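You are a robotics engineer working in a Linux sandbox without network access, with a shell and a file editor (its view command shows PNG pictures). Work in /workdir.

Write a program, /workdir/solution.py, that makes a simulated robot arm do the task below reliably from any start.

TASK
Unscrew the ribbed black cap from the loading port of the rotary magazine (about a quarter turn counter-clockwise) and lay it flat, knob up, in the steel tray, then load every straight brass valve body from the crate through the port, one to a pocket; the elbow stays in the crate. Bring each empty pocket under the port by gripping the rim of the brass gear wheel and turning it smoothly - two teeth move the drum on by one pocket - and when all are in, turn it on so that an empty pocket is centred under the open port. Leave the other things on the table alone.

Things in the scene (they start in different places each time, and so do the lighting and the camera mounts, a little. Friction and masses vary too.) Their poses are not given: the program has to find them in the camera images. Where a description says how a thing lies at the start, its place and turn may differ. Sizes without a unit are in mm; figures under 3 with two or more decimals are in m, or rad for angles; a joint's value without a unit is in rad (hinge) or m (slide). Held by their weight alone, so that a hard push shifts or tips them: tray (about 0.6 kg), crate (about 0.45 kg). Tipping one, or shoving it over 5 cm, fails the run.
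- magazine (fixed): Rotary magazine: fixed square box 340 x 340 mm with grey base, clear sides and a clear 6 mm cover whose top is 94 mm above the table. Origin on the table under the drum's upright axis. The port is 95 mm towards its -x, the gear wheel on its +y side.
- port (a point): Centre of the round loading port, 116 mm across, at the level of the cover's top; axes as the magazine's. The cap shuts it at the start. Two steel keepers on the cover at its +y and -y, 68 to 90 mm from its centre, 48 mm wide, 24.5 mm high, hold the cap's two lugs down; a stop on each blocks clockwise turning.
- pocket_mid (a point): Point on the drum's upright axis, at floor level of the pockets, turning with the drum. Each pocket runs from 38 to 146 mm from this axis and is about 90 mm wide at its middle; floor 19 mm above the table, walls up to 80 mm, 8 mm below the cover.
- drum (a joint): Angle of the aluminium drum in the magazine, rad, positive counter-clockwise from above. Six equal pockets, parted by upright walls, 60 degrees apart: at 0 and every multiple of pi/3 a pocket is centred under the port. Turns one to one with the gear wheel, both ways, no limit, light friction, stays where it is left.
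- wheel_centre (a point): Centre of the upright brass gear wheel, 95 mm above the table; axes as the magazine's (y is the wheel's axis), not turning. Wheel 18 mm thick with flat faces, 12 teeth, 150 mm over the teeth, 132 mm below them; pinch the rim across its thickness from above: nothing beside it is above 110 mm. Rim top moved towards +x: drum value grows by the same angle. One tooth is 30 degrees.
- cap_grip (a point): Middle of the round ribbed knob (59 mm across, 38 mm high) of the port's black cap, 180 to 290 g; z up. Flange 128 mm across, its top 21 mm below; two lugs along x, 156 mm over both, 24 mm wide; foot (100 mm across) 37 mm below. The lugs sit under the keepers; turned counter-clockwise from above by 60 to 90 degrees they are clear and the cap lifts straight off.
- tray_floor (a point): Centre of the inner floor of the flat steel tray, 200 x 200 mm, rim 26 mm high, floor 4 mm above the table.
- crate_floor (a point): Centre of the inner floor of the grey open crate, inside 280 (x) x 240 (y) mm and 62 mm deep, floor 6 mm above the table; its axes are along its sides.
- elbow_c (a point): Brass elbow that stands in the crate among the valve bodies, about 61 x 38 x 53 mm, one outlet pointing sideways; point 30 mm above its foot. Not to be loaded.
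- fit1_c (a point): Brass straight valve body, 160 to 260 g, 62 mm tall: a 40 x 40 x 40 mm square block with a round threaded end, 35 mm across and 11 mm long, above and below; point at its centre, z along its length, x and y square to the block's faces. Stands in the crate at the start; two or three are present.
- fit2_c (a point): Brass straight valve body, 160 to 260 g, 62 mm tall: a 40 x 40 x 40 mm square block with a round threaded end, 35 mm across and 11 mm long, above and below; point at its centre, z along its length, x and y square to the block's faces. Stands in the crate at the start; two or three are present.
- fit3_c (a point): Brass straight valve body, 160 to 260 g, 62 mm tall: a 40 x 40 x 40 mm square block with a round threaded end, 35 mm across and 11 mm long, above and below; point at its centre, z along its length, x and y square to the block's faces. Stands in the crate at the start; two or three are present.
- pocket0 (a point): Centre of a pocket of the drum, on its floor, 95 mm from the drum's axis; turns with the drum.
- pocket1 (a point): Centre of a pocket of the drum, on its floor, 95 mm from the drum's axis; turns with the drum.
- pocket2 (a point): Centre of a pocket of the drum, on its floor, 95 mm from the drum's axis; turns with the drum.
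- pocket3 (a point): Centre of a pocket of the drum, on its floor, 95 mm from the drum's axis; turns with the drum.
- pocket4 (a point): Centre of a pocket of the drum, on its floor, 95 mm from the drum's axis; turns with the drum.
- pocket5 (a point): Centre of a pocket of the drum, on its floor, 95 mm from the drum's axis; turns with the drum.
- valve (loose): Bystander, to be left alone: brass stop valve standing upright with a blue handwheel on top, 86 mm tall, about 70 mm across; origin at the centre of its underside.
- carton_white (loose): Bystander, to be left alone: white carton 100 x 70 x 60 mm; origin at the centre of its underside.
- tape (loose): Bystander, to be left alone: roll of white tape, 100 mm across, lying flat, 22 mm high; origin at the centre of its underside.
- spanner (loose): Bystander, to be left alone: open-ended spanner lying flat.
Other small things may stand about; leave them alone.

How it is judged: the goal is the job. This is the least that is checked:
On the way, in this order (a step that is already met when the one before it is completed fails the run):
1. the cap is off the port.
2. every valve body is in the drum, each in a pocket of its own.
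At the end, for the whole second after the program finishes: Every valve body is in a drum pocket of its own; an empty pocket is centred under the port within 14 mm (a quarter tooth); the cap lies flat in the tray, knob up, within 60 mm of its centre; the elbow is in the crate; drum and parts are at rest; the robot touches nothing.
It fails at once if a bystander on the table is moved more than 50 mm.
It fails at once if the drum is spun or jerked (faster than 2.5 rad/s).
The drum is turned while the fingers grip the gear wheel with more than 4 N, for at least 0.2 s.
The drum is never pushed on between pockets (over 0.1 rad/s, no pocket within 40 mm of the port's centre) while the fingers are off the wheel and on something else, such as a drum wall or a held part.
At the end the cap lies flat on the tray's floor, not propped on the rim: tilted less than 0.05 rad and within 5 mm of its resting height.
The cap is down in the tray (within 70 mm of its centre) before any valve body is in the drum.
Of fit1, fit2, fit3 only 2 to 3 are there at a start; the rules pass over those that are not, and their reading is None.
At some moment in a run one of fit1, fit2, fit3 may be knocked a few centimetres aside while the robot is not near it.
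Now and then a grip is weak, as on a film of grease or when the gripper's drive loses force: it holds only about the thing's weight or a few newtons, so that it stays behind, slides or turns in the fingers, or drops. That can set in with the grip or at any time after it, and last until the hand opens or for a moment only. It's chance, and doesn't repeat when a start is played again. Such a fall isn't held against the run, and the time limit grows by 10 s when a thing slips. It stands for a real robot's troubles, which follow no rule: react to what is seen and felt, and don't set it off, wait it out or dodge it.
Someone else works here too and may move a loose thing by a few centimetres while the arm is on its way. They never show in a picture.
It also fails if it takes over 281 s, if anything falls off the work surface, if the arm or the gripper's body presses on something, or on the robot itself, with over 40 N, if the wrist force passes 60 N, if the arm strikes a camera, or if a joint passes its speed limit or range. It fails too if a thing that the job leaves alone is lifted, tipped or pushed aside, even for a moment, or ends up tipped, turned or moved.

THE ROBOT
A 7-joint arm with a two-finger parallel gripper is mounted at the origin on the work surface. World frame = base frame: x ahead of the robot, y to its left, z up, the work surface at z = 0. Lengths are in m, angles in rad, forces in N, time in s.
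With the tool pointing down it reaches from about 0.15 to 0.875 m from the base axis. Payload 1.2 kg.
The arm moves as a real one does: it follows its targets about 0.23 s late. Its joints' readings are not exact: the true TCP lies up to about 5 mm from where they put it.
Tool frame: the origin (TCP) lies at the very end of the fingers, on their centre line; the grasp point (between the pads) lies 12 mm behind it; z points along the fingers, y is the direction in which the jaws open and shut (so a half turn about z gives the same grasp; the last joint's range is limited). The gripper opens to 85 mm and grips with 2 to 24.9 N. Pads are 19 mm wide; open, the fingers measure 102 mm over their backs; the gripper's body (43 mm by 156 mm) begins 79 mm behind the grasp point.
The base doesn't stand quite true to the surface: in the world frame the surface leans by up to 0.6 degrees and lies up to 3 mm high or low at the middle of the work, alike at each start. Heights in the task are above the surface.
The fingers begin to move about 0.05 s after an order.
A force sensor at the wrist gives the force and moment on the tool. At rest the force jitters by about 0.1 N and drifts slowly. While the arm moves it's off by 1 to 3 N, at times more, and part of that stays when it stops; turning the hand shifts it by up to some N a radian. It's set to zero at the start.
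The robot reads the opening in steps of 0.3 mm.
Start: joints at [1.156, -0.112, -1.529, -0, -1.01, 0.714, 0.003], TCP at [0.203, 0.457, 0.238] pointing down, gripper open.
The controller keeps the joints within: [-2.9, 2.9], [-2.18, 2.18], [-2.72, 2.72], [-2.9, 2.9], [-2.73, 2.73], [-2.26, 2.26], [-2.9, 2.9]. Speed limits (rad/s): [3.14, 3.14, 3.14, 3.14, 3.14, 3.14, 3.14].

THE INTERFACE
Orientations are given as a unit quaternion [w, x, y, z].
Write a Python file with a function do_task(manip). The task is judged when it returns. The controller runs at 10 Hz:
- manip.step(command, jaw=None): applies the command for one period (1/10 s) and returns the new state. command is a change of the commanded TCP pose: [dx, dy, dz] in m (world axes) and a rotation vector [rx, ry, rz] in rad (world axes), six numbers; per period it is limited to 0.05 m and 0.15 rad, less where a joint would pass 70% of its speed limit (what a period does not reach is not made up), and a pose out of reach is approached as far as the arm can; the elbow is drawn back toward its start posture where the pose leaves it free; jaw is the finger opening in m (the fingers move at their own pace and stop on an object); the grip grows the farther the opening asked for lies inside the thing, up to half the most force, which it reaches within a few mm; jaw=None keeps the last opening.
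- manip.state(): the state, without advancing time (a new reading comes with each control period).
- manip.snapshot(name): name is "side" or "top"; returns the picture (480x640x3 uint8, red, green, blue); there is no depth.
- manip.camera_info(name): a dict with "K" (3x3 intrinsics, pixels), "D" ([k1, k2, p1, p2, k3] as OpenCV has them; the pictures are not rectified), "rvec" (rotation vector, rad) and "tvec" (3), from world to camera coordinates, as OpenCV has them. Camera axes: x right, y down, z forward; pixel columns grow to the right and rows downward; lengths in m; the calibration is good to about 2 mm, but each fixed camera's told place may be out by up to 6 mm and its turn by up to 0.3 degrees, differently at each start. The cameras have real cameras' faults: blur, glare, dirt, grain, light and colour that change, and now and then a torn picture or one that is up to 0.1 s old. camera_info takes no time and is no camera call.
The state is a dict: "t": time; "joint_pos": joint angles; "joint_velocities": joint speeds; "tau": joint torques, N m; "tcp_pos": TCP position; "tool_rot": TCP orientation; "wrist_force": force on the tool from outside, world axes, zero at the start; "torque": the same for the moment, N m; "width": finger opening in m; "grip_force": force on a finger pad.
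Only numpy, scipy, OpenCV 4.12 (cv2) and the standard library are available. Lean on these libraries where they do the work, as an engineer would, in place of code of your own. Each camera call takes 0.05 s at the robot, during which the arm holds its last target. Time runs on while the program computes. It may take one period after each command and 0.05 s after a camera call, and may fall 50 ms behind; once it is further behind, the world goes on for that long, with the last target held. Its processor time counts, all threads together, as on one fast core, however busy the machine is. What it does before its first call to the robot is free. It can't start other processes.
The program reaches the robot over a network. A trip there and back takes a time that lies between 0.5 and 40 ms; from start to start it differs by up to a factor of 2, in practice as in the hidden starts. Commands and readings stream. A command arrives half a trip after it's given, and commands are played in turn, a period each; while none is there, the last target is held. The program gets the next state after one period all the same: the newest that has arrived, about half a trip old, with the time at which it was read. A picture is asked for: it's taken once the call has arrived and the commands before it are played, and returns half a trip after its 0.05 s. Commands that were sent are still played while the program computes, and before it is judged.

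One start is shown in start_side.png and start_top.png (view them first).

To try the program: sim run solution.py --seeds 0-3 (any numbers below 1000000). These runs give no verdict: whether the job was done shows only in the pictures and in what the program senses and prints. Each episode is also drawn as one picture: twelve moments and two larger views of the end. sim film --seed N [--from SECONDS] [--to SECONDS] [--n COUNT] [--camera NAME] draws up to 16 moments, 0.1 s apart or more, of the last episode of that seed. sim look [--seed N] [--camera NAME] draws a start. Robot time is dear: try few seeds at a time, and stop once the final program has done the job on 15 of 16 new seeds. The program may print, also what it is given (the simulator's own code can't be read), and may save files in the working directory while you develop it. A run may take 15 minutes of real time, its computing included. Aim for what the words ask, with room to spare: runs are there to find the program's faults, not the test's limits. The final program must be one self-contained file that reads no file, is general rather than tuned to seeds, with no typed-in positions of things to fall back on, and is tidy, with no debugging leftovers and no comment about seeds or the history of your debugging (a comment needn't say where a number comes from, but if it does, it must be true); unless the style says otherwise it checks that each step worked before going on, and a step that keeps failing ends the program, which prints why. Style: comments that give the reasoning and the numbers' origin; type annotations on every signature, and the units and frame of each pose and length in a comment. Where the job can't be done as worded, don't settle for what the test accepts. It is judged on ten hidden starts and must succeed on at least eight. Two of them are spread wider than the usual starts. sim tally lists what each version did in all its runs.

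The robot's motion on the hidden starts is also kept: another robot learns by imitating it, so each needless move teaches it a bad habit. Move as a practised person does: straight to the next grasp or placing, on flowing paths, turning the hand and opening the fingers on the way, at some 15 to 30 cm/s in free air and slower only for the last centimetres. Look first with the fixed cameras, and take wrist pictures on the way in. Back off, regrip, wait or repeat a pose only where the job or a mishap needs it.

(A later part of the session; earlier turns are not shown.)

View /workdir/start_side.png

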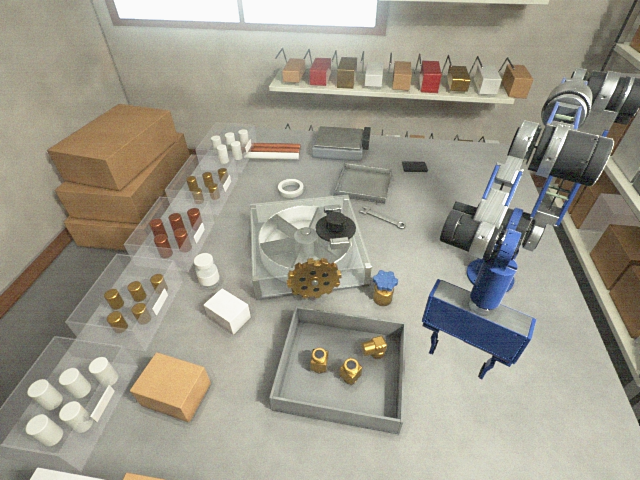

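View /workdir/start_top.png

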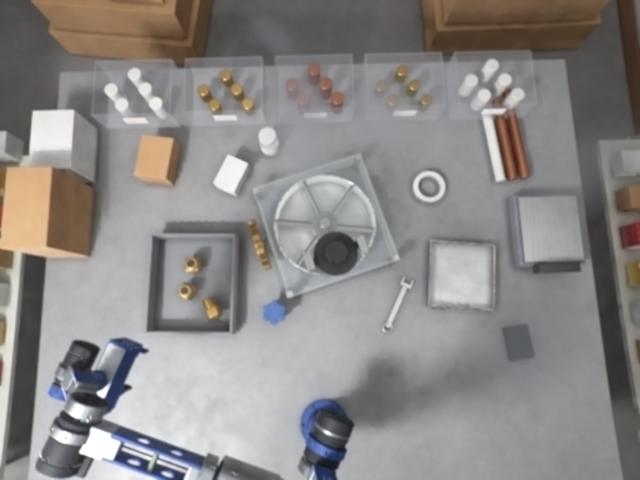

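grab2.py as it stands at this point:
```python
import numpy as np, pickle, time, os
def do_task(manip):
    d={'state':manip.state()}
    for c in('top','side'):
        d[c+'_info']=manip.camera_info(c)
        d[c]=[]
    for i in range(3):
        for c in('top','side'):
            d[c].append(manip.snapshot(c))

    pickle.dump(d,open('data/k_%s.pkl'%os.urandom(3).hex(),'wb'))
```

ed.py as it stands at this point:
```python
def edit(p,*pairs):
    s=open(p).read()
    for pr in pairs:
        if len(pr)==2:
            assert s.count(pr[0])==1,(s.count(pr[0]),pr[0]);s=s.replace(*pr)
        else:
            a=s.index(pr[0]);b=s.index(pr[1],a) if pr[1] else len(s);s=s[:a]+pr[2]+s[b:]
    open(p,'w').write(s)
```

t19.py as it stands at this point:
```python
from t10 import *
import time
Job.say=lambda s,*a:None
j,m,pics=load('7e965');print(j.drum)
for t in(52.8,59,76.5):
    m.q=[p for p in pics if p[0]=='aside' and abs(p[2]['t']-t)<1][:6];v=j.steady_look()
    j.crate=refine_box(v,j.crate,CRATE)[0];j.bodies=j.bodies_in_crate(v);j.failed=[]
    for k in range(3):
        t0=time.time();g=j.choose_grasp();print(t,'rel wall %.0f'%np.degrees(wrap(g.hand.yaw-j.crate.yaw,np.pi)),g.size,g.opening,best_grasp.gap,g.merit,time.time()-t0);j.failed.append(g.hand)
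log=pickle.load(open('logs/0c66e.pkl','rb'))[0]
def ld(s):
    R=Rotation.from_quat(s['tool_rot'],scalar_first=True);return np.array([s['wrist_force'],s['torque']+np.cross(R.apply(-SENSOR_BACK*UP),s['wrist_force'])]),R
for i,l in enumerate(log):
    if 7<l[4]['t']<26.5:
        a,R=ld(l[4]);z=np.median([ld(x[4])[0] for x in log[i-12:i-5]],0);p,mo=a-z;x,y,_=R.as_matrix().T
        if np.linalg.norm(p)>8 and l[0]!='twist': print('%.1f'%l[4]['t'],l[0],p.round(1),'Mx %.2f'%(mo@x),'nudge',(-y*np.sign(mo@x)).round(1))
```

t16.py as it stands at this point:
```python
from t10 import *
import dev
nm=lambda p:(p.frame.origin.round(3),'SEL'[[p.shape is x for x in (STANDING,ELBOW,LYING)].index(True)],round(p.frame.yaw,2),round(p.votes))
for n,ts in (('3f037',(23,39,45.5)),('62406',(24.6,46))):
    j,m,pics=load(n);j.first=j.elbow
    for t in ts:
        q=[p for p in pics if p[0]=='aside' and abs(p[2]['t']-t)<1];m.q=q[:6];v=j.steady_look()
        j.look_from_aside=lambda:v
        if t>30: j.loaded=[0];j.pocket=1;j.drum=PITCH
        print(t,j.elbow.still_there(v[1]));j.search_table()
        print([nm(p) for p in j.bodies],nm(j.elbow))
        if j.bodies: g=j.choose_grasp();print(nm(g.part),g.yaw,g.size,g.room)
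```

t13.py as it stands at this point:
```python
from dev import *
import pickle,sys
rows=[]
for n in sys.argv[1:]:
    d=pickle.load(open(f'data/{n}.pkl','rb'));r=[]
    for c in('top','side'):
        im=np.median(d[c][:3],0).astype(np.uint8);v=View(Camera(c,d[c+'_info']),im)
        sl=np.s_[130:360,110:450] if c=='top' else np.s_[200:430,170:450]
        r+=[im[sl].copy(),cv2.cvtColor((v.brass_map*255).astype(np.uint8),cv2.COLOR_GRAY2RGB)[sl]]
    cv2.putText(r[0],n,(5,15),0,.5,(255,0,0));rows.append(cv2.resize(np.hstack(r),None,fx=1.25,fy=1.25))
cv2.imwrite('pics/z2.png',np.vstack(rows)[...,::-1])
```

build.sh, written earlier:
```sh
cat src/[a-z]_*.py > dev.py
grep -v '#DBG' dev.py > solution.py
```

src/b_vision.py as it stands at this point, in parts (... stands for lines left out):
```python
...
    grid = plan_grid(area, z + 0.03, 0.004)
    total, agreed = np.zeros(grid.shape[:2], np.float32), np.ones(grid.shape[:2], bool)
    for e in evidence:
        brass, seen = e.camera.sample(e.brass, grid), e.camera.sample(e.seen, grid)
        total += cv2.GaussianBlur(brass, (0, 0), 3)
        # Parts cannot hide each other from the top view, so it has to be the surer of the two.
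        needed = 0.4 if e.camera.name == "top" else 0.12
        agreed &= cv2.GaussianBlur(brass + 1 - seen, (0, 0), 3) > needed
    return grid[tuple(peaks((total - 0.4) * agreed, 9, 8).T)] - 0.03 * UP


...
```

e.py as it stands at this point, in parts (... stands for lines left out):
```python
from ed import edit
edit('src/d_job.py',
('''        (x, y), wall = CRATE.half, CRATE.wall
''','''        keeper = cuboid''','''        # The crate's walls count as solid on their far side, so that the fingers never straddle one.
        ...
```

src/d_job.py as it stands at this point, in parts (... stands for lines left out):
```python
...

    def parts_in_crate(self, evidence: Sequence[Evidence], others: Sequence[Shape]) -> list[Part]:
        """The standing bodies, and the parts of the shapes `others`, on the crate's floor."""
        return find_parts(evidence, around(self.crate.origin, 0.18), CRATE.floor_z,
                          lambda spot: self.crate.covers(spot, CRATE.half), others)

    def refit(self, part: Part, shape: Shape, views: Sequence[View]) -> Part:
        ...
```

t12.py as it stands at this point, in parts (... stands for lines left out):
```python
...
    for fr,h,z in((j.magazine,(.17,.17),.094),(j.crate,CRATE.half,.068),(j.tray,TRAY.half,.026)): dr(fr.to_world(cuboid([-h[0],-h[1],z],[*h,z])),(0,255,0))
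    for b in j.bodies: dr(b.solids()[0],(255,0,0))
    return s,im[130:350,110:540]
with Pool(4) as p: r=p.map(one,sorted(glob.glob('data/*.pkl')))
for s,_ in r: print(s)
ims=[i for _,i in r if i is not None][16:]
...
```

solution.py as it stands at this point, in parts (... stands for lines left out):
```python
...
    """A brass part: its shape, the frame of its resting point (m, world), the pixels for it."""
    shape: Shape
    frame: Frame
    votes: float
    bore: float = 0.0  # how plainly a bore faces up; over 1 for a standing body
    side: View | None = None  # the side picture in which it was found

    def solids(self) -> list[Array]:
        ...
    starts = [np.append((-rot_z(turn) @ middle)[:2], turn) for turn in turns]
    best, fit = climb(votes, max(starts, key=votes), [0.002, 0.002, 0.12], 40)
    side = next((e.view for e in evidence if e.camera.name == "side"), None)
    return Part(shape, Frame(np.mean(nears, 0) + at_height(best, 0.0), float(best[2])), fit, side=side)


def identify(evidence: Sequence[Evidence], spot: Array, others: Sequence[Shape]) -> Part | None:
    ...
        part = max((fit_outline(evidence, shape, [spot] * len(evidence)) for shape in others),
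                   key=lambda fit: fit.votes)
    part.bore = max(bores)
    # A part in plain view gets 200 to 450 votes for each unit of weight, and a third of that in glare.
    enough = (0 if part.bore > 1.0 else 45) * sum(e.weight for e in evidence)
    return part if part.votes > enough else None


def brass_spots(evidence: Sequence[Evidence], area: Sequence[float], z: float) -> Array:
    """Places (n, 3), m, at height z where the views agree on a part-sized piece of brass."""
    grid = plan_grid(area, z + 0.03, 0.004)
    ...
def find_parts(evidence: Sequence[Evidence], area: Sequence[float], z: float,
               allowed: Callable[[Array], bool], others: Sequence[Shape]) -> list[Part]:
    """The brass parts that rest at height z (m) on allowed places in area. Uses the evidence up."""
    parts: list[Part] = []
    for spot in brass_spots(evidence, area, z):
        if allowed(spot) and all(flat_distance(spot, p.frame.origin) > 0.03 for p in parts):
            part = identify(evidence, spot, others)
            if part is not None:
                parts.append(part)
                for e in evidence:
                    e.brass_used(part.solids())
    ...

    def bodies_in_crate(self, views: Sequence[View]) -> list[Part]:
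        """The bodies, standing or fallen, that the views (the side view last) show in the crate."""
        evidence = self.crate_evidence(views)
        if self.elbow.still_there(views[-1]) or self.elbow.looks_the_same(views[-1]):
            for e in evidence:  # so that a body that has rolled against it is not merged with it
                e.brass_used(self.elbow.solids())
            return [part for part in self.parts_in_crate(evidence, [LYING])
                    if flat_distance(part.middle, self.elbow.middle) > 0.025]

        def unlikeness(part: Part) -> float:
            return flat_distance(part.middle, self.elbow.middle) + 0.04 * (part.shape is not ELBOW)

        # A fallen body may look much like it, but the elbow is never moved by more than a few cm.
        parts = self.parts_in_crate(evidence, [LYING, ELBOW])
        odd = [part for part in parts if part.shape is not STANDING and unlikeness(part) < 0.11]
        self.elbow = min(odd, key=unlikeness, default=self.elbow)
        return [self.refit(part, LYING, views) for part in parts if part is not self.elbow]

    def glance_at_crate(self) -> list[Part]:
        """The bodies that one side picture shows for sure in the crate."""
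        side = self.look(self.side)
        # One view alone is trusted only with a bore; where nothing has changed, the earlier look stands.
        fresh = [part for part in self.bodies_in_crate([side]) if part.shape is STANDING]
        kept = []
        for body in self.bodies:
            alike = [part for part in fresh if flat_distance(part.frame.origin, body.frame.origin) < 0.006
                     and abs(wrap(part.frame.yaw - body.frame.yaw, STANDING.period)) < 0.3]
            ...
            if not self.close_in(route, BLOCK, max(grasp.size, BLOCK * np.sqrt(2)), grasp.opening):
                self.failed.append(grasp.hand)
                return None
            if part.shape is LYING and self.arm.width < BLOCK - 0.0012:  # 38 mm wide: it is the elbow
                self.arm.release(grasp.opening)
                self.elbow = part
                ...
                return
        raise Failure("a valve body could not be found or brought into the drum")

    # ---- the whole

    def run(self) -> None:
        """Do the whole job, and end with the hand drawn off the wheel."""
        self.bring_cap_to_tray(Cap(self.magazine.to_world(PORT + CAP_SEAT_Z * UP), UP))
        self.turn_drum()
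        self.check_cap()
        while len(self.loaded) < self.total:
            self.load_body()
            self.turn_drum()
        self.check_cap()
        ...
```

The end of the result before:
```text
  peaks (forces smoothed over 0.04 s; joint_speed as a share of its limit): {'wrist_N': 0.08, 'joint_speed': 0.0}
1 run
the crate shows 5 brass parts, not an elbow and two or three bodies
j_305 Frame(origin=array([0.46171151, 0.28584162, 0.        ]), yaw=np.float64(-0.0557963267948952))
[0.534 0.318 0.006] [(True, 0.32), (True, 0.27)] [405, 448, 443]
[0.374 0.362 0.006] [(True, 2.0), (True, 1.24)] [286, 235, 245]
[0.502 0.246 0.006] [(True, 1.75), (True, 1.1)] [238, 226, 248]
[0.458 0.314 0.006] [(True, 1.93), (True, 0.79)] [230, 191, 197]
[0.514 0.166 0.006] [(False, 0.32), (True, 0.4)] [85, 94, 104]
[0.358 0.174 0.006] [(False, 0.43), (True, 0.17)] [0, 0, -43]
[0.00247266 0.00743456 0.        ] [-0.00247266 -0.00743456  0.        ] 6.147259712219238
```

View /workdir/pics/z2.png

View /workdir/pics/z1.png

View /workdir/pics/e1.png

```bash
cd /workdir && time sim run grab2.py --seeds 400-439 | tail -1; ls data | wc -l
```

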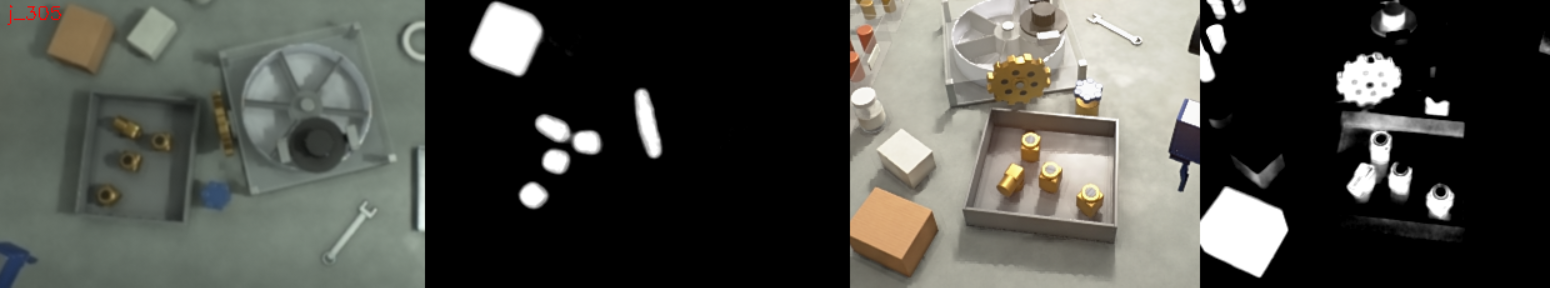

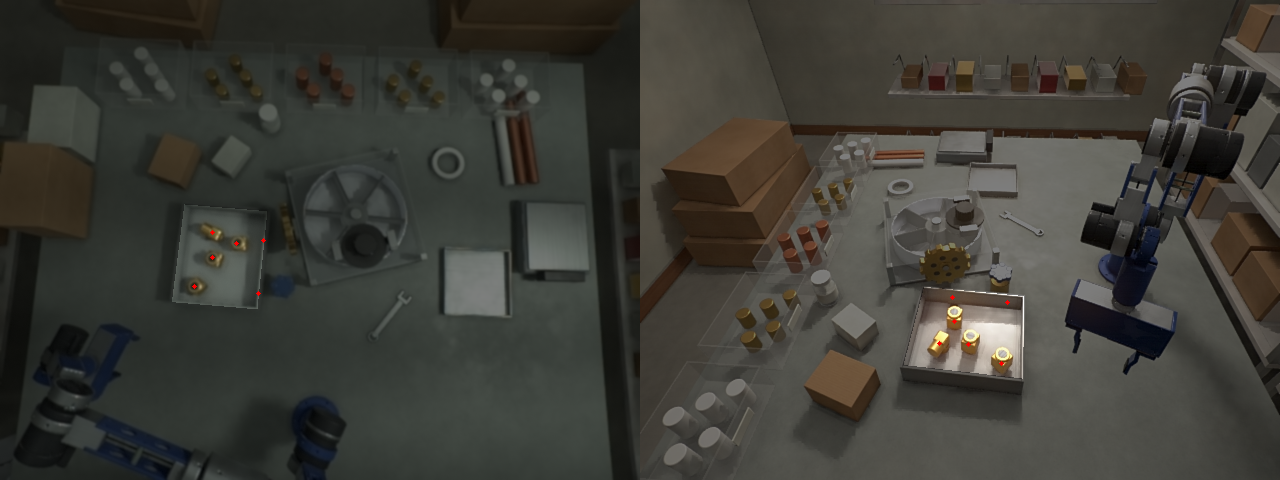

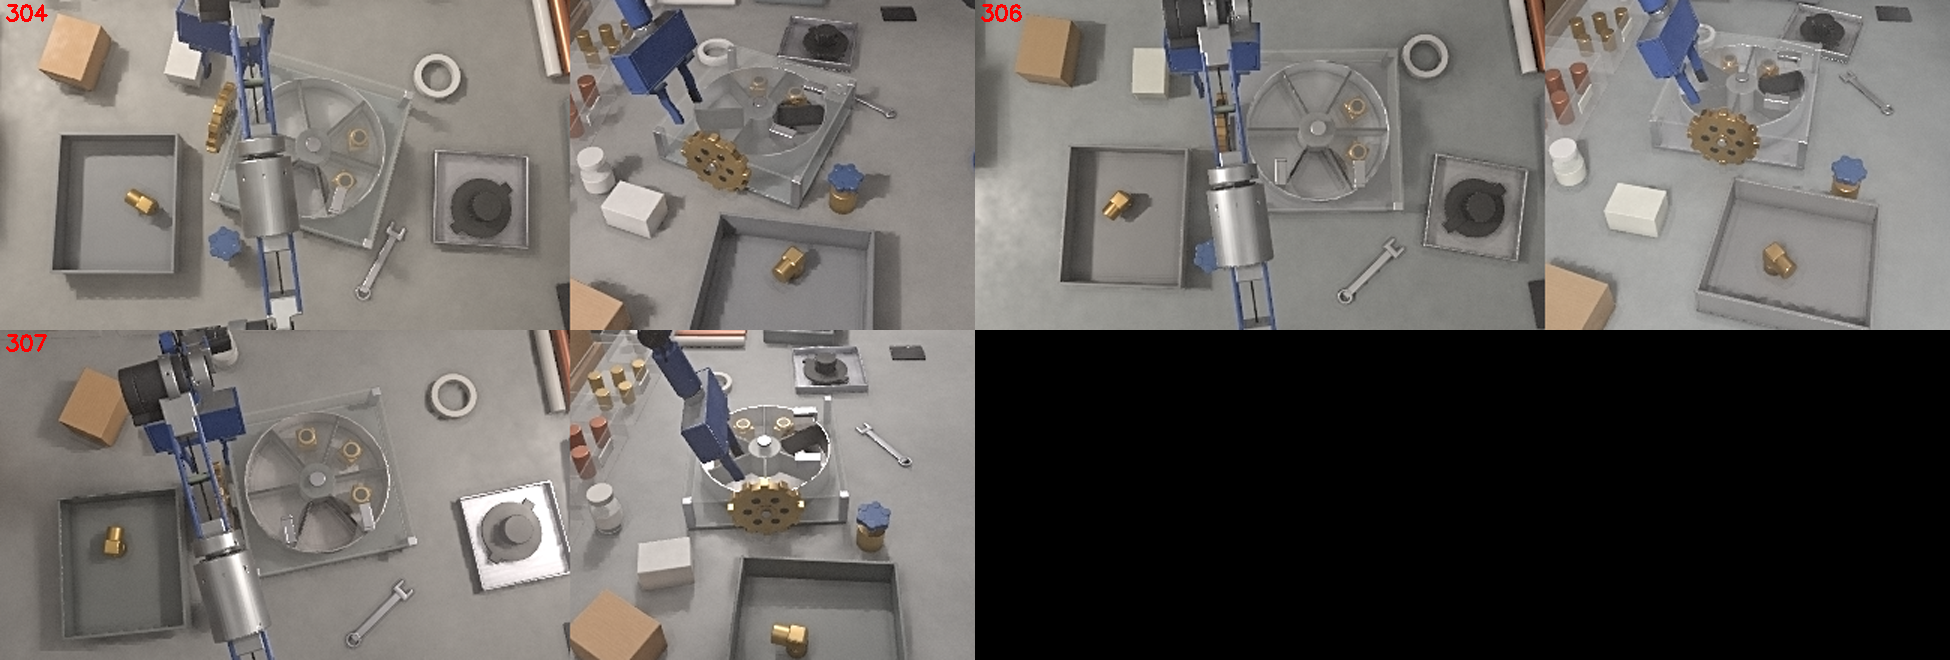

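```text
40 run
97

real	3m39.783s
user	0m0.066s
sys	0m0.027s
```

```bash
cd /workdir && cat > e.py <<'E'
from ed import edit
edit('src/b_vision.py',
('''        brass, seen = e.camera.sample(e.brass, grid), e.camera.sample(e.seen, grid)
        total += cv2.GaussianBlur(brass, (0, 0), 3)
''','''        brass, seen = (cv2.GaussianBlur(e.camera.sample(image, grid), (0, 0), 3) for image in (e.brass, e.seen))
        total += brass
'''),
('''        agreed &= cv2.GaussianBlur(brass + 1 - seen, (0, 0), 3) > needed
''','''        agreed &= (brass > needed * seen) | (seen < 0.2)
'''),
('''(cv2.GaussianBlur(e.camera.sample(image, grid), (0, 0), 3) for image in (e.brass, e.seen))''','''(cv2.GaussianBlur(e.camera.sample(image, grid), (0, 0), 3)
                       for image in (e.brass, e.seen))'''))
edit('src/d_job.py',
('''        return find_parts(evidence, around(self.crate.origin, 0.18), CRATE.floor_z,
                          lambda spot: self.crate.covers(spot, CRATE.half), others)''','''        inside = CRATE.half - 0.008  # m: a part's middle is 20 mm or more off a wall, less the error
        return find_parts(evidence, around(self.crate.origin, 0.18), CRATE.floor_z,
                          lambda spot: self.crate.covers(spot, inside), others)'''))
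E
python3 e.py; sh build.sh; sed -i 's/\[16:\]/[56:]/' t12.py; python3 t12.py > o.txt; head -56 o.txt | grep -o " n[0-9] g[0-9] same[0-9]\|FAIL" | sort | uniq -c; tail -41 o.txt | cut -c1-215; python3 t19.py | head -4; python3 t16.py | grep "^\[(arr\|strays"
```

```text
     33  n2 g2 same2
     23  n3 g3 same3
j_305 mag 0.59,-0.10 y0.25 f6.1 sh2,7 dr -0.1/0.46 0.2/0.71 s crate ['1.03', '0.53'] tray 0.41,-0.47 0.87 n3 g3 same3 elbow b0.31 v447 E bodies 2.0/288 1.8/243 1.9/228 merit22 sz40 op72 np4
k_0b08cf mag 0.63,-0.04 y0.04 f7.7 sh-2,1 dr -0.2/0.83 0.1/0.80 s crate ['0.94', '0.47'] tray 0.38,-0.44 0.75 n2 g2 same2 elbow b0.30 v502 E bodies 2.8/305 2.8/325 merit24 sz40 op72 np3
k_0cbced mag 0.56,-0.09 y0.14 f5.3 sh0,-5 dr nan/0.20 -0.0/0.80 t crate ['0.51', '0.94'] tray 0.54,-0.43 0.79 n2 g2 same2 elbow b0.36 v120 E bodies 2.7/51 2.7/38 merit22 sz40 op72 np3
k_0f444a mag 0.58,-0.15 y-0.18 f7.1 sh2,-2 dr -0.5/0.66 0.0/0.70 s crate ['0.52', '1.07'] tray 0.45,-0.44 0.77 n3 g3 same3 elbow b0.41 v540 E bodies 3.0/372 3.0/361 3.0/374 merit22 sz40 op72 np4
k_12bf34 mag 0.57,-0.08 y0.34 f7.2 sh-2,2 dr -0.5/0.79 -0.1/0.67 s crate ['1.02', '0.47'] tray 0.48,-0.44 0.73 n3 g3 same3 elbow b0.17 v402 E bodies 2.8/322 2.7/288 2.7/296 merit23 sz40 op72 np4
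k_15e9db mag 0.53,-0.02 y-0.09 f7.1 sh3,3 dr -0.2/0.84 -0.0/0.61 s crate ['0.47', '1.02'] tray 0.49,-0.37 0.71 n2 g2 same2 elbow b0.56 v366 E bodies 2.6/282 2.4/151 merit23 sz40 op72 np3
k_162c45 mag 0.55,-0.03 y0.17 f7.4 sh-1,-5 dr -0.4/0.87 -0.0/0.71 s crate ['1.02', '0.43'] tray 0.55,-0.41 0.72 n2 g2 same2 elbow b0.19 v484 E bodies 2.9/313 2.9/331 merit20 sz40 op72 np3
k_2bde0b mag 0.62,0.01 y0.61 f7.0 sh-2,5 dr -0.2/0.78 -0.1/0.80 s crate ['0.88', '0.54'] tray 0.43,-0.46 0.95 n3 g3 same3 elbow b0.46 v507 E bodies 2.8/385 2.8/377 2.8/359 merit23 sz40 op72 np4
k_2c451f mag 0.60,-0.12 y-0.40 f5.2 sh6,1 dr nan/0.24 0.1/0.59 t crate ['0.48', '1.05'] tray 0.41,-0.41 0.87 n2 g2 same2 elbow b0.52 v322 E bodies 1.8/236 2.0/215 merit21 sz40 op72 np3
k_304391 mag 0.61,-0.06 y0.17 f6.8 sh2,2 dr -0.4/0.68 0.2/0.55 s crate ['0.50', '0.95'] tray 0.50,-0.46 0.76 n3 g3 same3 elbow b0.47 v472 E bodies 2.5/305 2.6/282 2.3/304 merit24 sz40 op72 np4
k_331b43 mag 0.54,0.02 y0.04 f6.9 sh-4,2 dr -0.6/0.70 -0.4/0.82 s crate ['1.05', '0.50'] tray 0.43,-0.47 0.68 n3 g3 same3 elbow b0.34 v517 E bodies 2.8/331 2.8/334 2.8/372 merit24 sz40 op72 np4
k_39ab32 mag 0.51,-0.14 y-0.34 f6.6 sh1,-0 dr -0.3/0.63 -0.1/0.76 s crate ['0.39', '1.08'] tray 0.39,-0.44 0.78 n2 g2 same2 elbow b0.88 v349 E bodies 2.4/288 1.1/194 merit24 sz40 op72 np3
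k_3ce46c mag 0.53,0.00 y-0.37 f6.7 sh0,-0 dr -0.6/0.71 0.0/0.69 s crate ['0.47', '1.00'] tray 0.39,-0.29 0.75 n3 g3 same3 elbow b0.21 v410 E bodies 1.9/282 2.4/332 1.4/130 merit24 sz40 op72 np4
k_3db412 mag 0.59,-0.04 y0.27 f6.4 sh1,6 dr -0.3/0.77 0.0/0.59 s crate ['0.52', '0.86'] tray 0.59,-0.37 0.80 n3 g3 same3 elbow b0.25 v404 E bodies 2.8/308 2.9/310 2.9/302 merit23 sz40 op72 np4
k_4b6f49 mag 0.57,-0.06 y-0.21 f5.7 sh-4,-3 dr nan/0.11 -0.0/0.75 t crate ['1.11', '0.46'] tray 0.53,-0.41 0.84 n2 g2 same2 elbow b0.30 v396 E bodies 2.7/306 2.7/245 merit22 sz40 op72 np3
k_5c9f36 mag 0.61,-0.11 y-0.00 f6.9 sh-0,0 dr -0.2/0.82 -0.2/0.69 s crate ['0.88', '0.47'] tray 0.37,-0.39 0.79 n3 g3 same3 elbow b0.35 v519 E bodies 2.8/359 2.8/319 2.7/359 merit23 sz40 op72 np4
k_6a337d mag 0.54,0.04 y-0.23 f6.7 sh-2,5 dr -0.5/0.71 0.1/0.69 s crate ['0.43', '0.93'] tray 0.45,-0.39 0.60 n3 g3 same3 elbow b0.29 v454 E bodies 2.6/274 2.6/292 2.5/252 merit24 sz40 op72 np4
k_728980 mag 0.62,-0.02 y0.45 f7.3 sh-0,1 dr -0.0/0.75 -0.0/0.72 s crate ['1.05', '0.53'] tray 0.51,-0.38 0.71 n2 g2 same2 elbow b0.30 v481 E bodies 2.9/342 2.8/350 merit21 sz40 op72 np3
k_80fc0d mag 0.51,-0.09 y-0.11 f7.2 sh-1,0 dr -0.0/0.76 0.0/0.57 s crate ['1.07', '0.50'] tray 0.50,-0.44 0.77 n3 g3 same3 elbow b0.21 v421 E bodies 2.8/318 2.8/312 2.8/323 merit24 sz40 op72 np4
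k_88c17a mag 0.57,-0.14 y-0.28 f7.2 sh2,6 dr -0.6/0.73 -0.2/0.76 s crate ['0.55', '0.88'] tray 0.51,-0.43 0.73 n2 g2 same2 elbow b0.49 v500 E bodies 3.0/335 2.9/363 merit23 sz40 op72 np3
k_8b9db5 mag 0.50,-0.09 y-0.46 f6.8 sh-5,-5 dr -0.6/0.64 0.2/0.69 s crate ['0.46', '0.97'] tray 0.51,-0.46 0.72 n3 g3 same3 elbow b-0.03 v420 E bodies 2.8/332 2.7/336 2.8/300 merit22 sz40 op72 np4
k_8e24e0 mag 0.59,0.02 y-0.20 f6.9 sh-0,7 dr 0.1/0.69 0.2/0.77 s crate ['0.46', '0.86'] tray 0.38,-0.33 0.81 n2 g2 same2 elbow b0.34 v497 E bodies 2.4/285 2.5/279 merit20 sz40 op63 np3
k_8ebbae mag 0.58,-0.04 y-0.24 f6.5 sh3,4 dr -0.4/0.51 -0.0/0.81 s crate ['1.08', '0.55'] tray 0.56,-0.45 0.93 n3 g3 same3 elbow b0.31 v455 E bodies 1.9/311 2.4/298 2.5/318 merit24 sz40 op72 np4
k_92ca4b mag 0.63,0.03 y0.08 f7.0 sh-3,3 dr -0.5/0.67 0.0/0.74 s crate ['0.94', '0.45'] tray 0.63,-0.35 0.67 n2 g2 same2 elbow b0.25 v410 E bodies 2.6/288 2.5/306 merit22 sz40 op72 np3
k_95573e mag 0.59,-0.15 y-0.25 f6.6 sh-4,3 dr -0.7/0.70 0.2/0.58 s crate ['0.98', '0.49'] tray 0.44,-0.45 0.62 n2 g2 same2 elbow b0.31 v359 E bodies 2.7/284 2.7/312 merit24 sz40 op72 np3
k_95c95e mag 0.51,0.01 y0.12 f7.7 sh1,3 dr 0.3/0.84 0.0/0.86 s crate ['0.49', '0.85'] tray 0.39,-0.39 0.72 n2 g2 same2 elbow b0.28 v473 E bodies 2.8/324 2.8/335 merit23 sz40 op72 np3
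k_9b2e68 mag 0.60,-0.00 y0.30 f6.6 sh-1,-5 dr -0.0/0.64 -0.2/0.59 s crate ['0.44', '0.82'] tray 0.51,-0.42 0.74 n3 g3 same3 elbow b0.33 v370 E bodies 2.6/294 2.7/290 2.7/286 merit24 sz40 op72 np4
k_9efaf5 mag 0.56,-0.11 y0.07 f7.5 sh-3,-2 dr -1.0/0.84 0.1/0.71 s crate ['1.03', '0.45'] tray 0.51,-0.42 0.70 n3 g3 same3 elbow b0.29 v524 E bodies 2.9/318 2.7/322 2.9/310 merit21 sz40 op72 np4
k_aadc33 mag 0.61,-0.05 y0.18 f7.3 sh-0,2 dr -0.6/0.78 0.0/0.79 s crate ['0.89', '0.47'] tray 0.55,-0.39 0.80 n3 g3 same3 elbow b0.17 v444 E bodies 2.8/321 2.7/300 2.7/319 merit21 sz40 op72 np4
k_ae61b4 mag 0.56,0.02 y0.23 f7.3 sh1,3 dr -0.1/0.80 0.0/0.50 s crate ['0.48', '1.00'] tray 0.59,-0.36 0.82 n2 g2 same2 elbow b0.32 v466 E bodies 2.7/353 2.8/370 merit19 sz40 op72 np3
k_b193fc mag 0.53,-0.13 y-0.02 f6.5 sh-4,-1 dr 0.3/0.55 -0.2/0.77 s crate ['0.51', '1.13'] tray 0.52,-0.45 0.78 n2 g2 same2 elbow b0.42 v404 E bodies 2.0/275 2.2/280 merit25 sz40 op72 np3
k_bed1f8 mag 0.61,-0.01 y-0.15 f7.1 sh3,2 dr -0.2/0.72 0.1/0.79 s crate ['0.98', '0.44'] tray 0.53,-0.38 0.75 n3 g3 same3 elbow b0.69 v512 E bodies 2.8/324 2.8/311 2.7/321 merit23 sz40 op72 np4
k_cad3fe mag 0.53,-0.11 y-0.12 f6.9 sh2,3 dr -0.5/0.83 -0.1/0.53 s crate ['0.43', '0.96', '0.41'] tray 0.44,-0.41 0.56 n3 g3 same3 elbow b0.36 v416 E bodies 2.6/358 2.6/338 2.2/306 merit19 sz40 op72 np4
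k_cad5b7 mag 0.56,-0.07 y-0.46 f6.9 sh4,4 dr -0.7/0.62 0.1/0.73 s crate ['0.99', '0.50'] tray 0.41,-0.37 0.84 n3 g3 same3 elbow b0.13 v456 E bodies 2.8/339 2.8/332 2.7/348 merit24 sz40 op72 np4
k_d8d311 mag 0.51,-0.09 y-0.22 f7.0 sh-0,2 dr -0.3/0.67 0.1/0.65 s crate ['0.53', '1.01'] tray 0.40,-0.38 0.67 n3 g3 same3 elbow b0.17 v426 E bodies 2.6/279 2.7/325 2.7/308 merit22 sz40 op72 np4
k_dc1992 mag 0.57,-0.06 y0.10 f7.5 sh0,-0 dr 0.1/0.76 0.0/0.78 s crate ['0.47', '0.88'] tray 0.59,-0.41 0.89 n2 g2 same2 elbow b0.34 v453 E bodies 2.7/299 2.8/329 merit24 sz40 op72 np3
k_e05123 mag 0.52,-0.06 y0.21 f7.1 sh3,8 dr -0.4/0.81 0.2/0.65 s crate ['0.44', '0.99'] tray 0.56,-0.43 0.85 n3 g3 same3 elbow b0.09 v409 E bodies 2.8/372 2.8/299 2.9/349 merit22 sz40 op72 np4
k_e2c4e6 mag 0.62,-0.01 y-0.14 f6.2 sh1,6 dr 0.2/0.45 0.5/0.72 s crate ['0.46', '0.95'] tray 0.45,-0.40 0.84 n3 g3 same3 elbow b0.29 v497 E bodies 2.4/306 2.4/268 2.4/214 merit24 sz40 op72 np4
k_e72c41 mag 0.56,0.03 y0.37 f7.3 sh-4,4 dr -0.1/0.83 -0.1/0.81 s crate ['0.48', '0.98'] tray 0.56,-0.42 0.90 n3 g3 same3 elbow b0.10 v408 E bodies 2.0/342 2.4/328 2.7/331 merit22 sz40 op72 np4
k_ebc9ba mag 0.52,0.02 y-0.08 f7.3 sh-5,6 dr -0.6/0.67 0.0/0.81 s crate ['0.96', '0.50'] tray 0.56,-0.38 0.58 n3 g3 same3 elbow b0.22 v504 E bodies 2.6/325 2.5/293 2.6/310 merit20 sz40 op72 np4
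k_f4af74 mag 0.60,-0.13 y-0.34 f6.9 sh1,-1 dr 0.5/0.67 0.2/0.60 s crate ['0.95', '0.49'] tray 0.43,-0.42 0.71 n3 g3 same3 elbow b0.33 v390 E bodies 3.0/291 3.0/320 2.9/309 merit24 sz40 op72 np4
0.35115828731355647
52.8 rel wall 8 0.048989794855663585 0.072 (np.float64(0.011505102572168205), np.float64(0.006)) 0.016951152284579902 0.012294769287109375
52.8 rel wall -7 0.05464101615137754 0.085 (np.float64(0.010100697604754683), np.float64(0.006)) 0.013454797930775468 0.012094259262084961
52.8 rel wall 23 0.04000000000000004 0.054 (np.float64(0.002999999999999999), np.float64(0.006)) 0.0047977029085161434 0.012472152709960938
[(array([0.391, 0.259, 0.006]), 'L', 0.6, 464), (array([0.336, 0.258, 0.006]), 'S', 0.14, 303), (array([0.372, 0.365, 0.006]), 'S', 0.9, 305)] (array([0.476, 0.357, 0.006]), 'E', 1.24, 385)
Traceback (most recent call last):
  File "/workdir/t16.py", line 12, in <module>
    if j.bodies: g=j.choose_grasp();print(nm(g.part),g.yaw,g.size,g.room)
                                                     ^^^^^
AttributeError: 'Grasp' object has no attribute 'yaw'
```

View /workdir/pics/z1.png

```bash
cd /workdir && sed -i 's/g.yaw,g.size,g.room/g.hand.yaw,g.size,g.merit/' t16.py && python3 t16.py | grep "^\[(arr\|strays" | cut -c1-220; python3 t13.py k_0cbced k_39ab32 k_2c451f
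```

View /workdir/pics/z2.png

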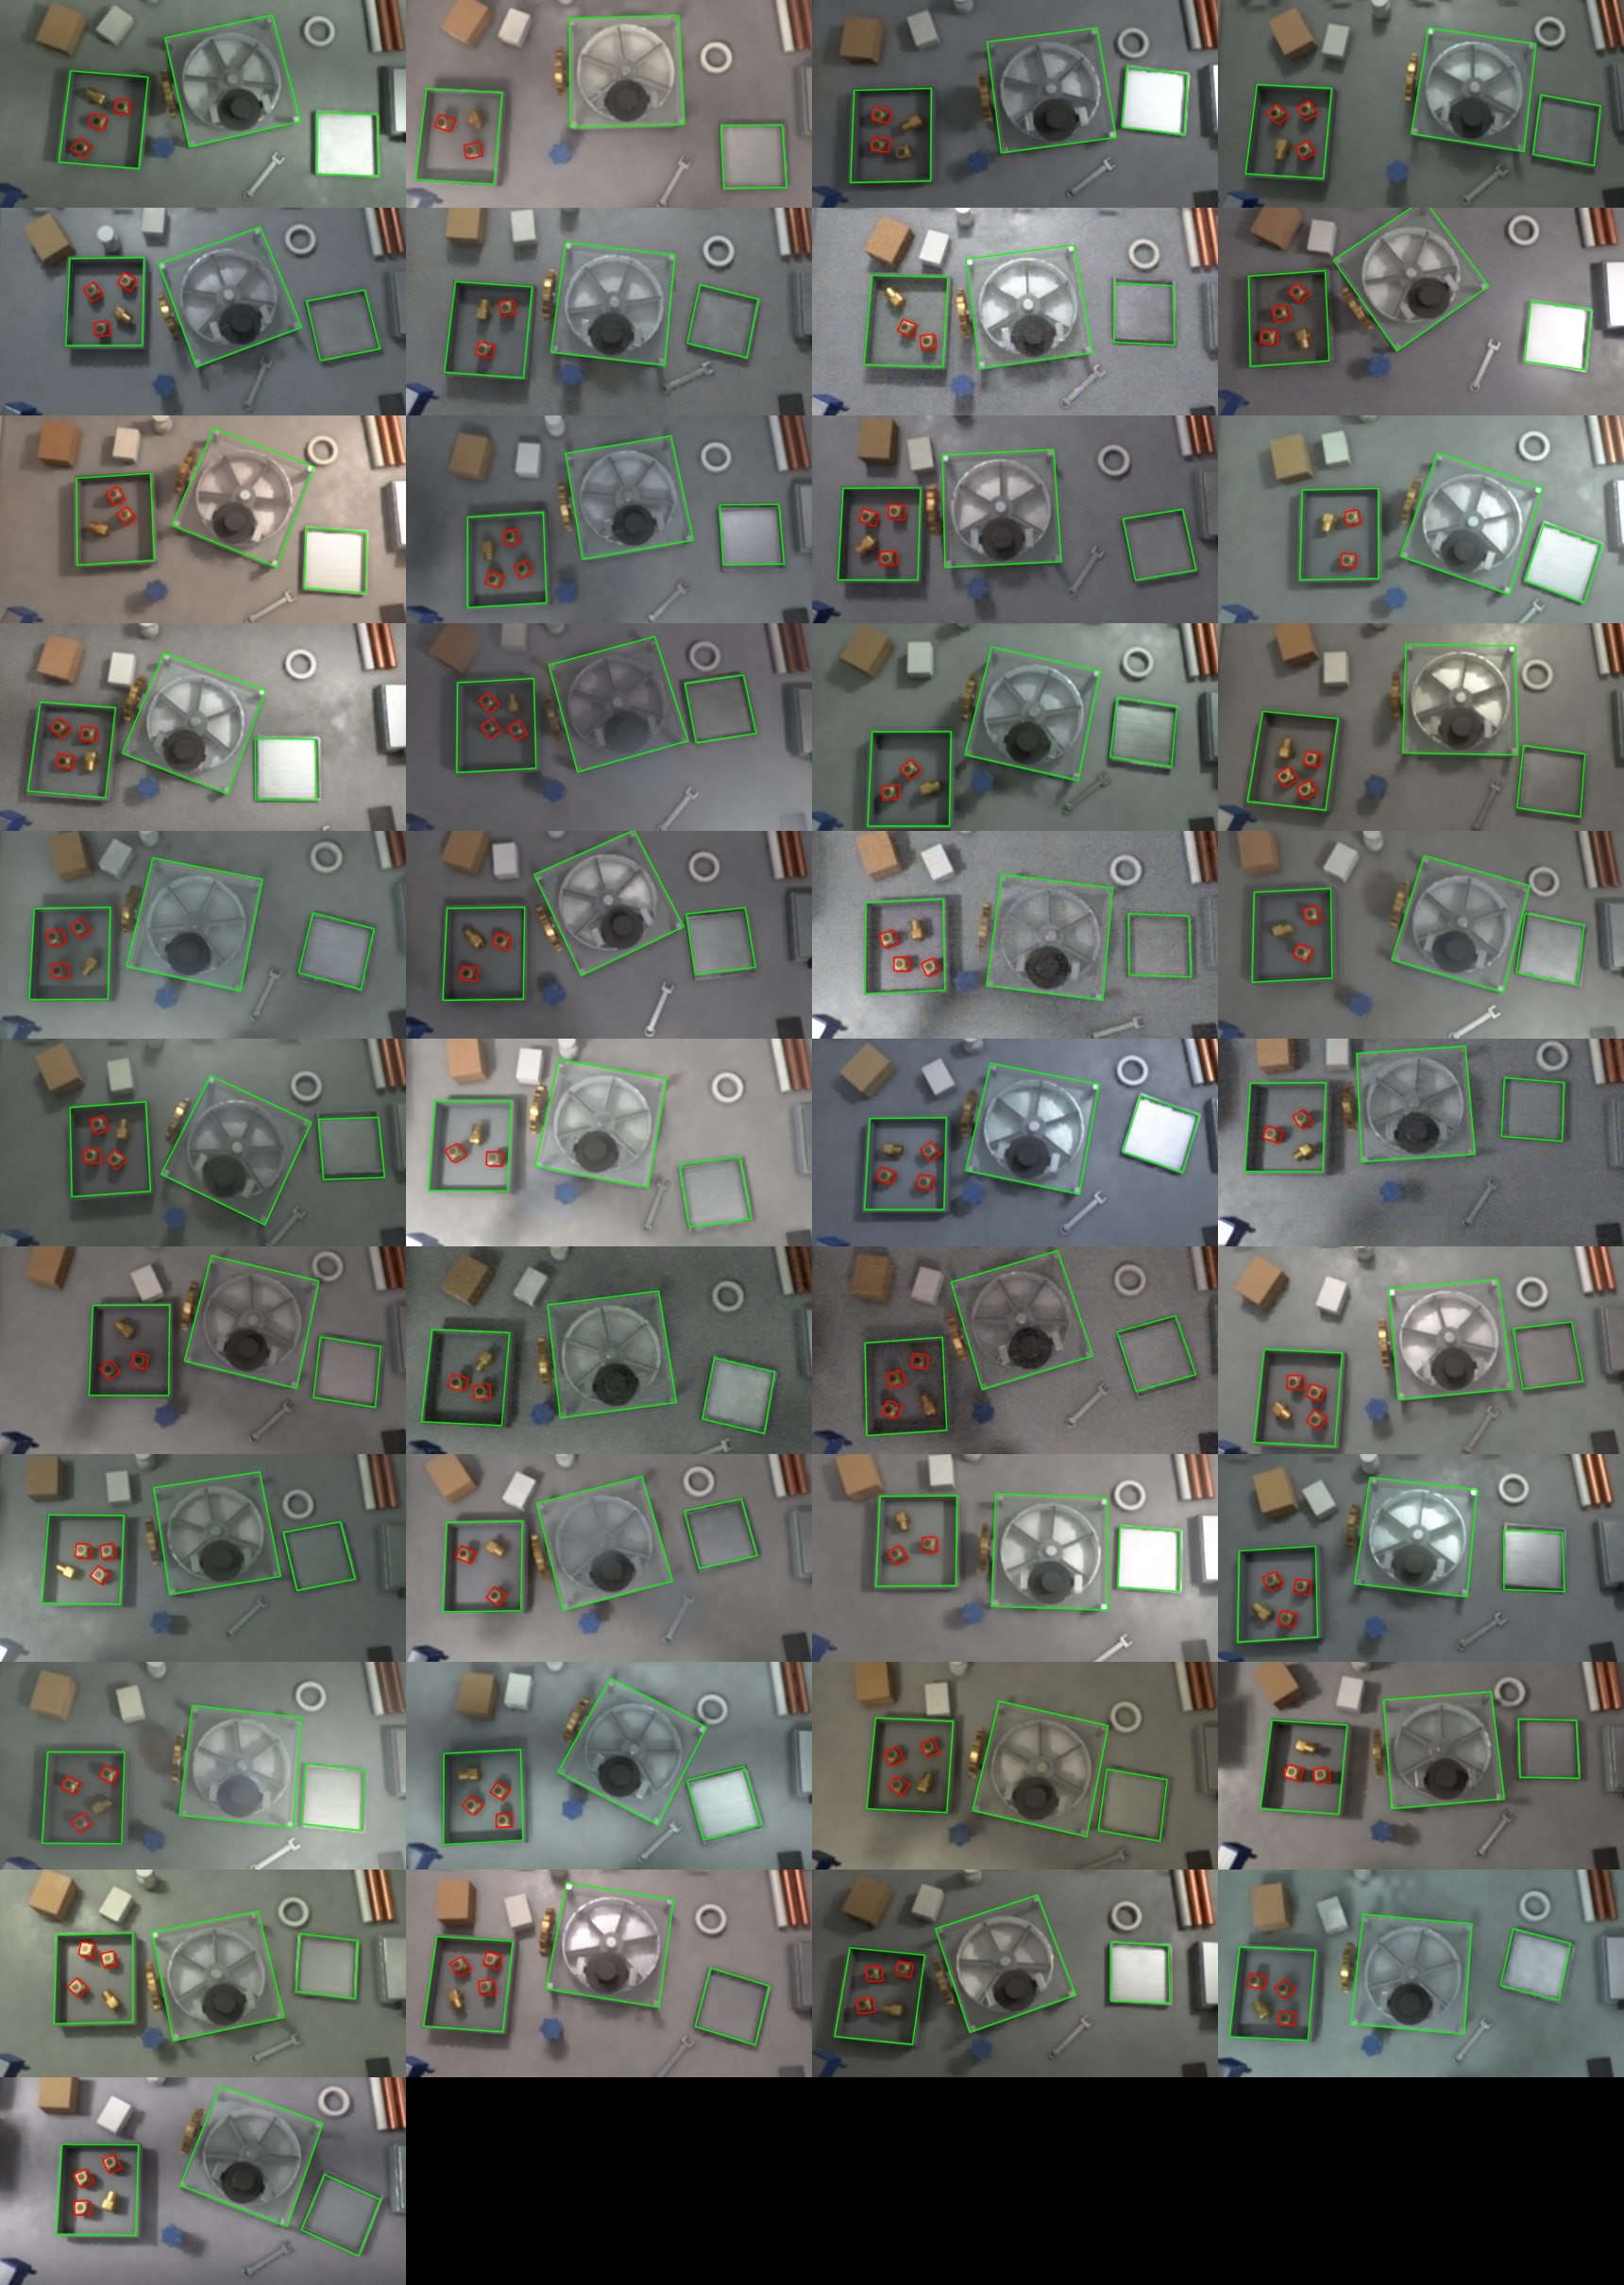

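```text
[(array([0.391, 0.259, 0.006]), 'L', 0.6, 464), (array([0.336, 0.258, 0.006]), 'S', 0.14, 303), (array([0.372, 0.365, 0.006]), 'S', 0.9, 305)] (array([0.476, 0.357, 0.006]), 'E', 1.24, 385)
[(array([0.445, 0.273, 0.006]), 'L', 0.66, 424), (array([0.337, 0.259, 0.006]), 'S', 0.17, 287)] (array([0.476, 0.357, 0.006]), 'E', 1.24, 385)
45.5 strays [(array([0.4405, 0.0825, 0.    ]), 318, False)]
[(array([0.444, 0.272, 0.006]), 'L', 0.65, 435), (array([0.44 , 0.083, 0.   ]), 'L', 2.11, 318)] (array([0.476, 0.357, 0.006]), 'E', 1.24, 385)
[(array([0.44 , 0.532, 0.006]), 'L', 2.19, 512), (array([0.593, 0.398, 0.006]), 'S', 0.34, 356)] (array([0.418, 0.487, 0.006]), 'E', 1.92, 522)
46.1 strays [(array([0.4513, 0.2691, 0.    ]), 232, True)]
[(array([0.451, 0.269, 0.   ]), 'S', 1.01, 232)] (array([0.439, 0.531, 0.006]), 'L', 2.36, 571)
```

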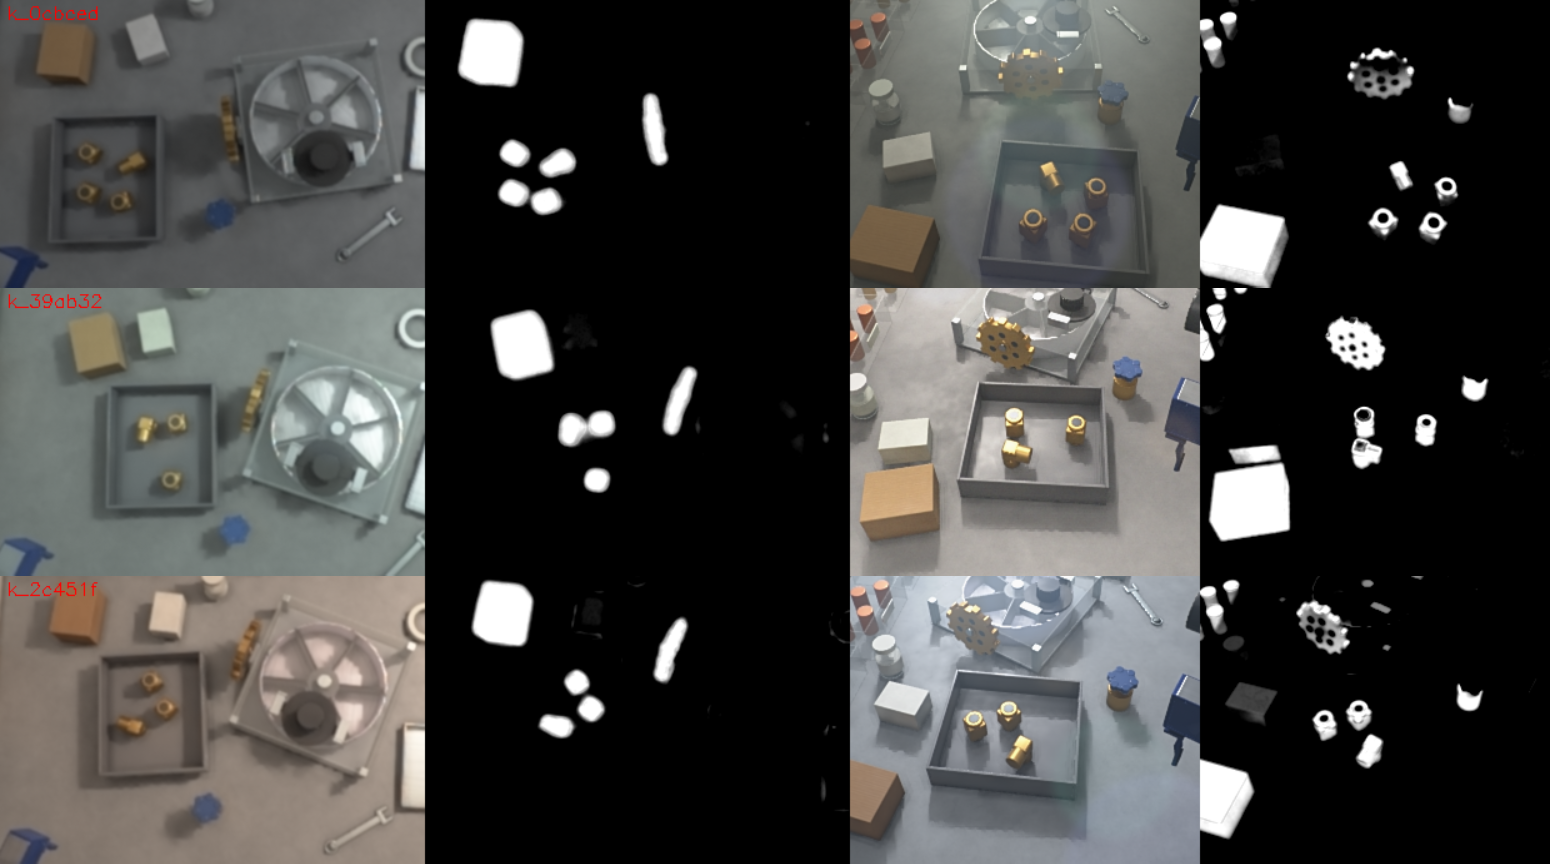

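```bash
cd /workdir && cat > e.py <<'E'
from ed import edit
edit('src/b_vision.py',
('''    votes: float
''','''    votes: float
    best_votes: float = 0.0  # from the view that shows it best, at full weight
'''),
('''    return Part(shape, Frame(np.mean(nears, 0) + at_height(best, 0.0), float(best[2])), fit, side=side)
''','''    frame = Frame(np.mean(nears, 0) + at_height(best, 0.0), float(best[2]))
    return Part(shape, frame, fit, max(s(best) / e.weight for s, e in zip(scorers, evidence)), side=side)
'''),
('''    # A part in plain view gets''','''def brass_spots''','''    identify.all.append(part)  #DBG
    # A part in plain view gets 200 to 450 votes; glare can take them all, but from one view only.
    return part if part.bore > 1.0 or part.best_votes > 60 else None


identify.all = []  #DBG
'''),
('''        if allowed(spot) and all(flat_distance(spot, p.frame.origin) > 0.03 for p in parts):
''','''        if allowed(spot) and is_new(spot):
'''),
('''            if part is not None:
                parts.append''','''            if part is not None and is_new(part.middle):
                parts.append'''),
('''    parts: list[Part] = []
''','''    parts: list[Part] = []

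    def is_new(place: Array) -> bool:
        return all(flat_distance(place, part.middle) > 0.03 for part in parts)

'''))
edit('src/d_job.py',
('''        evidence = self.crate_evidence(views)
        if self.elbow.still''','''    def glance_at_crate''','''        def unlikeness(part: Part) -> float:
            return flat_distance(part.middle, self.elbow.middle) + 0.04 * (part.shape is not ELBOW)

        evidence = self.crate_evidence(views)
        if self.elbow.still_there(views[-1]) or self.elbow.looks_the_same(views[-1]):
            for e in evidence:  # so that a body that has rolled against it is not merged with it
                e.brass_used(self.elbow.solids())
            parts = self.parts_in_crate(evidence, [LYING])
        else:  # a fallen body may look much like it, but the elbow is never moved by more than a few cm
            parts = self.parts_in_crate(evidence, [LYING, ELBOW])
            odd = [part for part in parts if part.shape is not STANDING and unlikeness(part) < 0.11]
            self.elbow = min(odd, key=unlikeness, default=self.elbow)
        return [self.refit(part, LYING, views) for part in parts
                if flat_distance(part.middle, self.elbow.middle) > 0.025]

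'''),
('if part.shape is LYING and self.arm.width < BLOCK - 0.0012:','if self.arm.width < BLOCK - 0.0012:'),
('''    # ---- the whole
''','''    def bodies_remain(self) -> bool:
        """Whether a body is yet to be loaded, be it a third one that the first look has missed."""
        if len(self.loaded) == self.total == 2 and self.glance_at_crate():
            self.total = 3
        return len(self.loaded) < self.total

    # ---- the whole
'''),
('        while len(self.loaded) < self.total:\n','        while self.bodies_remain():\n'))
E
python3 e.py; sh build.sh; awk 'length>110' solution.py; cp o.txt o0.txt; python3 t12.py > o.txt; diff <(grep -o "^[a-z]_[0-9a-f]*\| n[0-9] g[0-9] same[0-9]\|FAIL" o0.txt|paste - -) <(grep -o "^[a-z]_[0-9a-f]*\| n[0-9] g[0-9] same[0-9]\|FAIL" o.txt|paste - -)
cat > t23.py <<'E'
from dev import *
import dev,pickle,glob
from multiprocessing import Pool
def one(f):
    d=pickle.load(open(f,'rb'))
    class M:
        k=0
        def state(s): return d['state']
        def camera_info(s,c): return d[c+'_info']
        def snapshot(s,c): s.k+=1;return d[c][s.k%3]
    Job.say=lambda s,*a:None
    j=Job(M());v=j.steady_look();identify.all.clear();P=j.parts_in_crate(j.crate_evidence(v),[STANDING,ELBOW])
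    rej=[round(p.best_votes) for p in identify.all if p not in P];identify.all.clear()
    B=j.bodies_in_crate(v);rej+=[round(p.best_votes) for p in identify.all if p not in B]
    return f[5:-4],round(j.elbow.best_votes),round(min(b.best_votes for b in j.bodies)),rej,len(B)-j.total
with Pool(4) as p: r=p.map(one,sorted(glob.glob('data/*.pkl')))
print('elbow',sorted(x[1] for x in r)[:6],'body',sorted(x[2] for x in r)[:6],'rejected',sorted(sum((x[3] for x in r),[]))[-10:],[x for x in r if x[4]])
E
python3 t23.py; python3 t16.py | grep "^\[(arr\|strays" | cut -c1-220
```

```text
59c59
< k_0cbced	 n2 g2 same2
---
> k_0cbced	 n3 g3 same3
elbow [214, 232, 238, 242, 248, 249] body [158, 177, 180, 184, 191, 192] rejected [-25, -25, -22, -22, -21, -20, -18, -11, 2, 35] []
[(array([0.391, 0.259, 0.006]), 'L', 0.6, 464), (array([0.336, 0.258, 0.006]), 'S', 0.14, 303), (array([0.372, 0.365, 0.006]), 'S', 0.9, 305)] (array([0.476, 0.357, 0.006]), 'E', 1.24, 385)
[(array([0.445, 0.273, 0.006]), 'L', 0.66, 424), (array([0.337, 0.259, 0.006]), 'S', 0.17, 287)] (array([0.476, 0.357, 0.006]), 'E', 1.24, 385)
45.5 strays [(array([0.4405, 0.0825, 0.    ]), 318, False)]
[(array([0.444, 0.272, 0.006]), 'L', 0.65, 435), (array([0.44 , 0.083, 0.   ]), 'L', 2.11, 318)] (array([0.476, 0.357, 0.006]), 'E', 1.24, 385)
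[(array([0.44 , 0.532, 0.006]), 'L', 2.19, 512), (array([0.593, 0.398, 0.006]), 'S', 0.34, 356)] (array([0.418, 0.487, 0.006]), 'E', 1.92, 522)
46.1 strays [(array([0.4513, 0.2691, 0.    ]), 232, True)]
[(array([0.451, 0.269, 0.   ]), 'S', 1.01, 232)] (array([0.439, 0.531, 0.006]), 'L', 2.36, 571)
```

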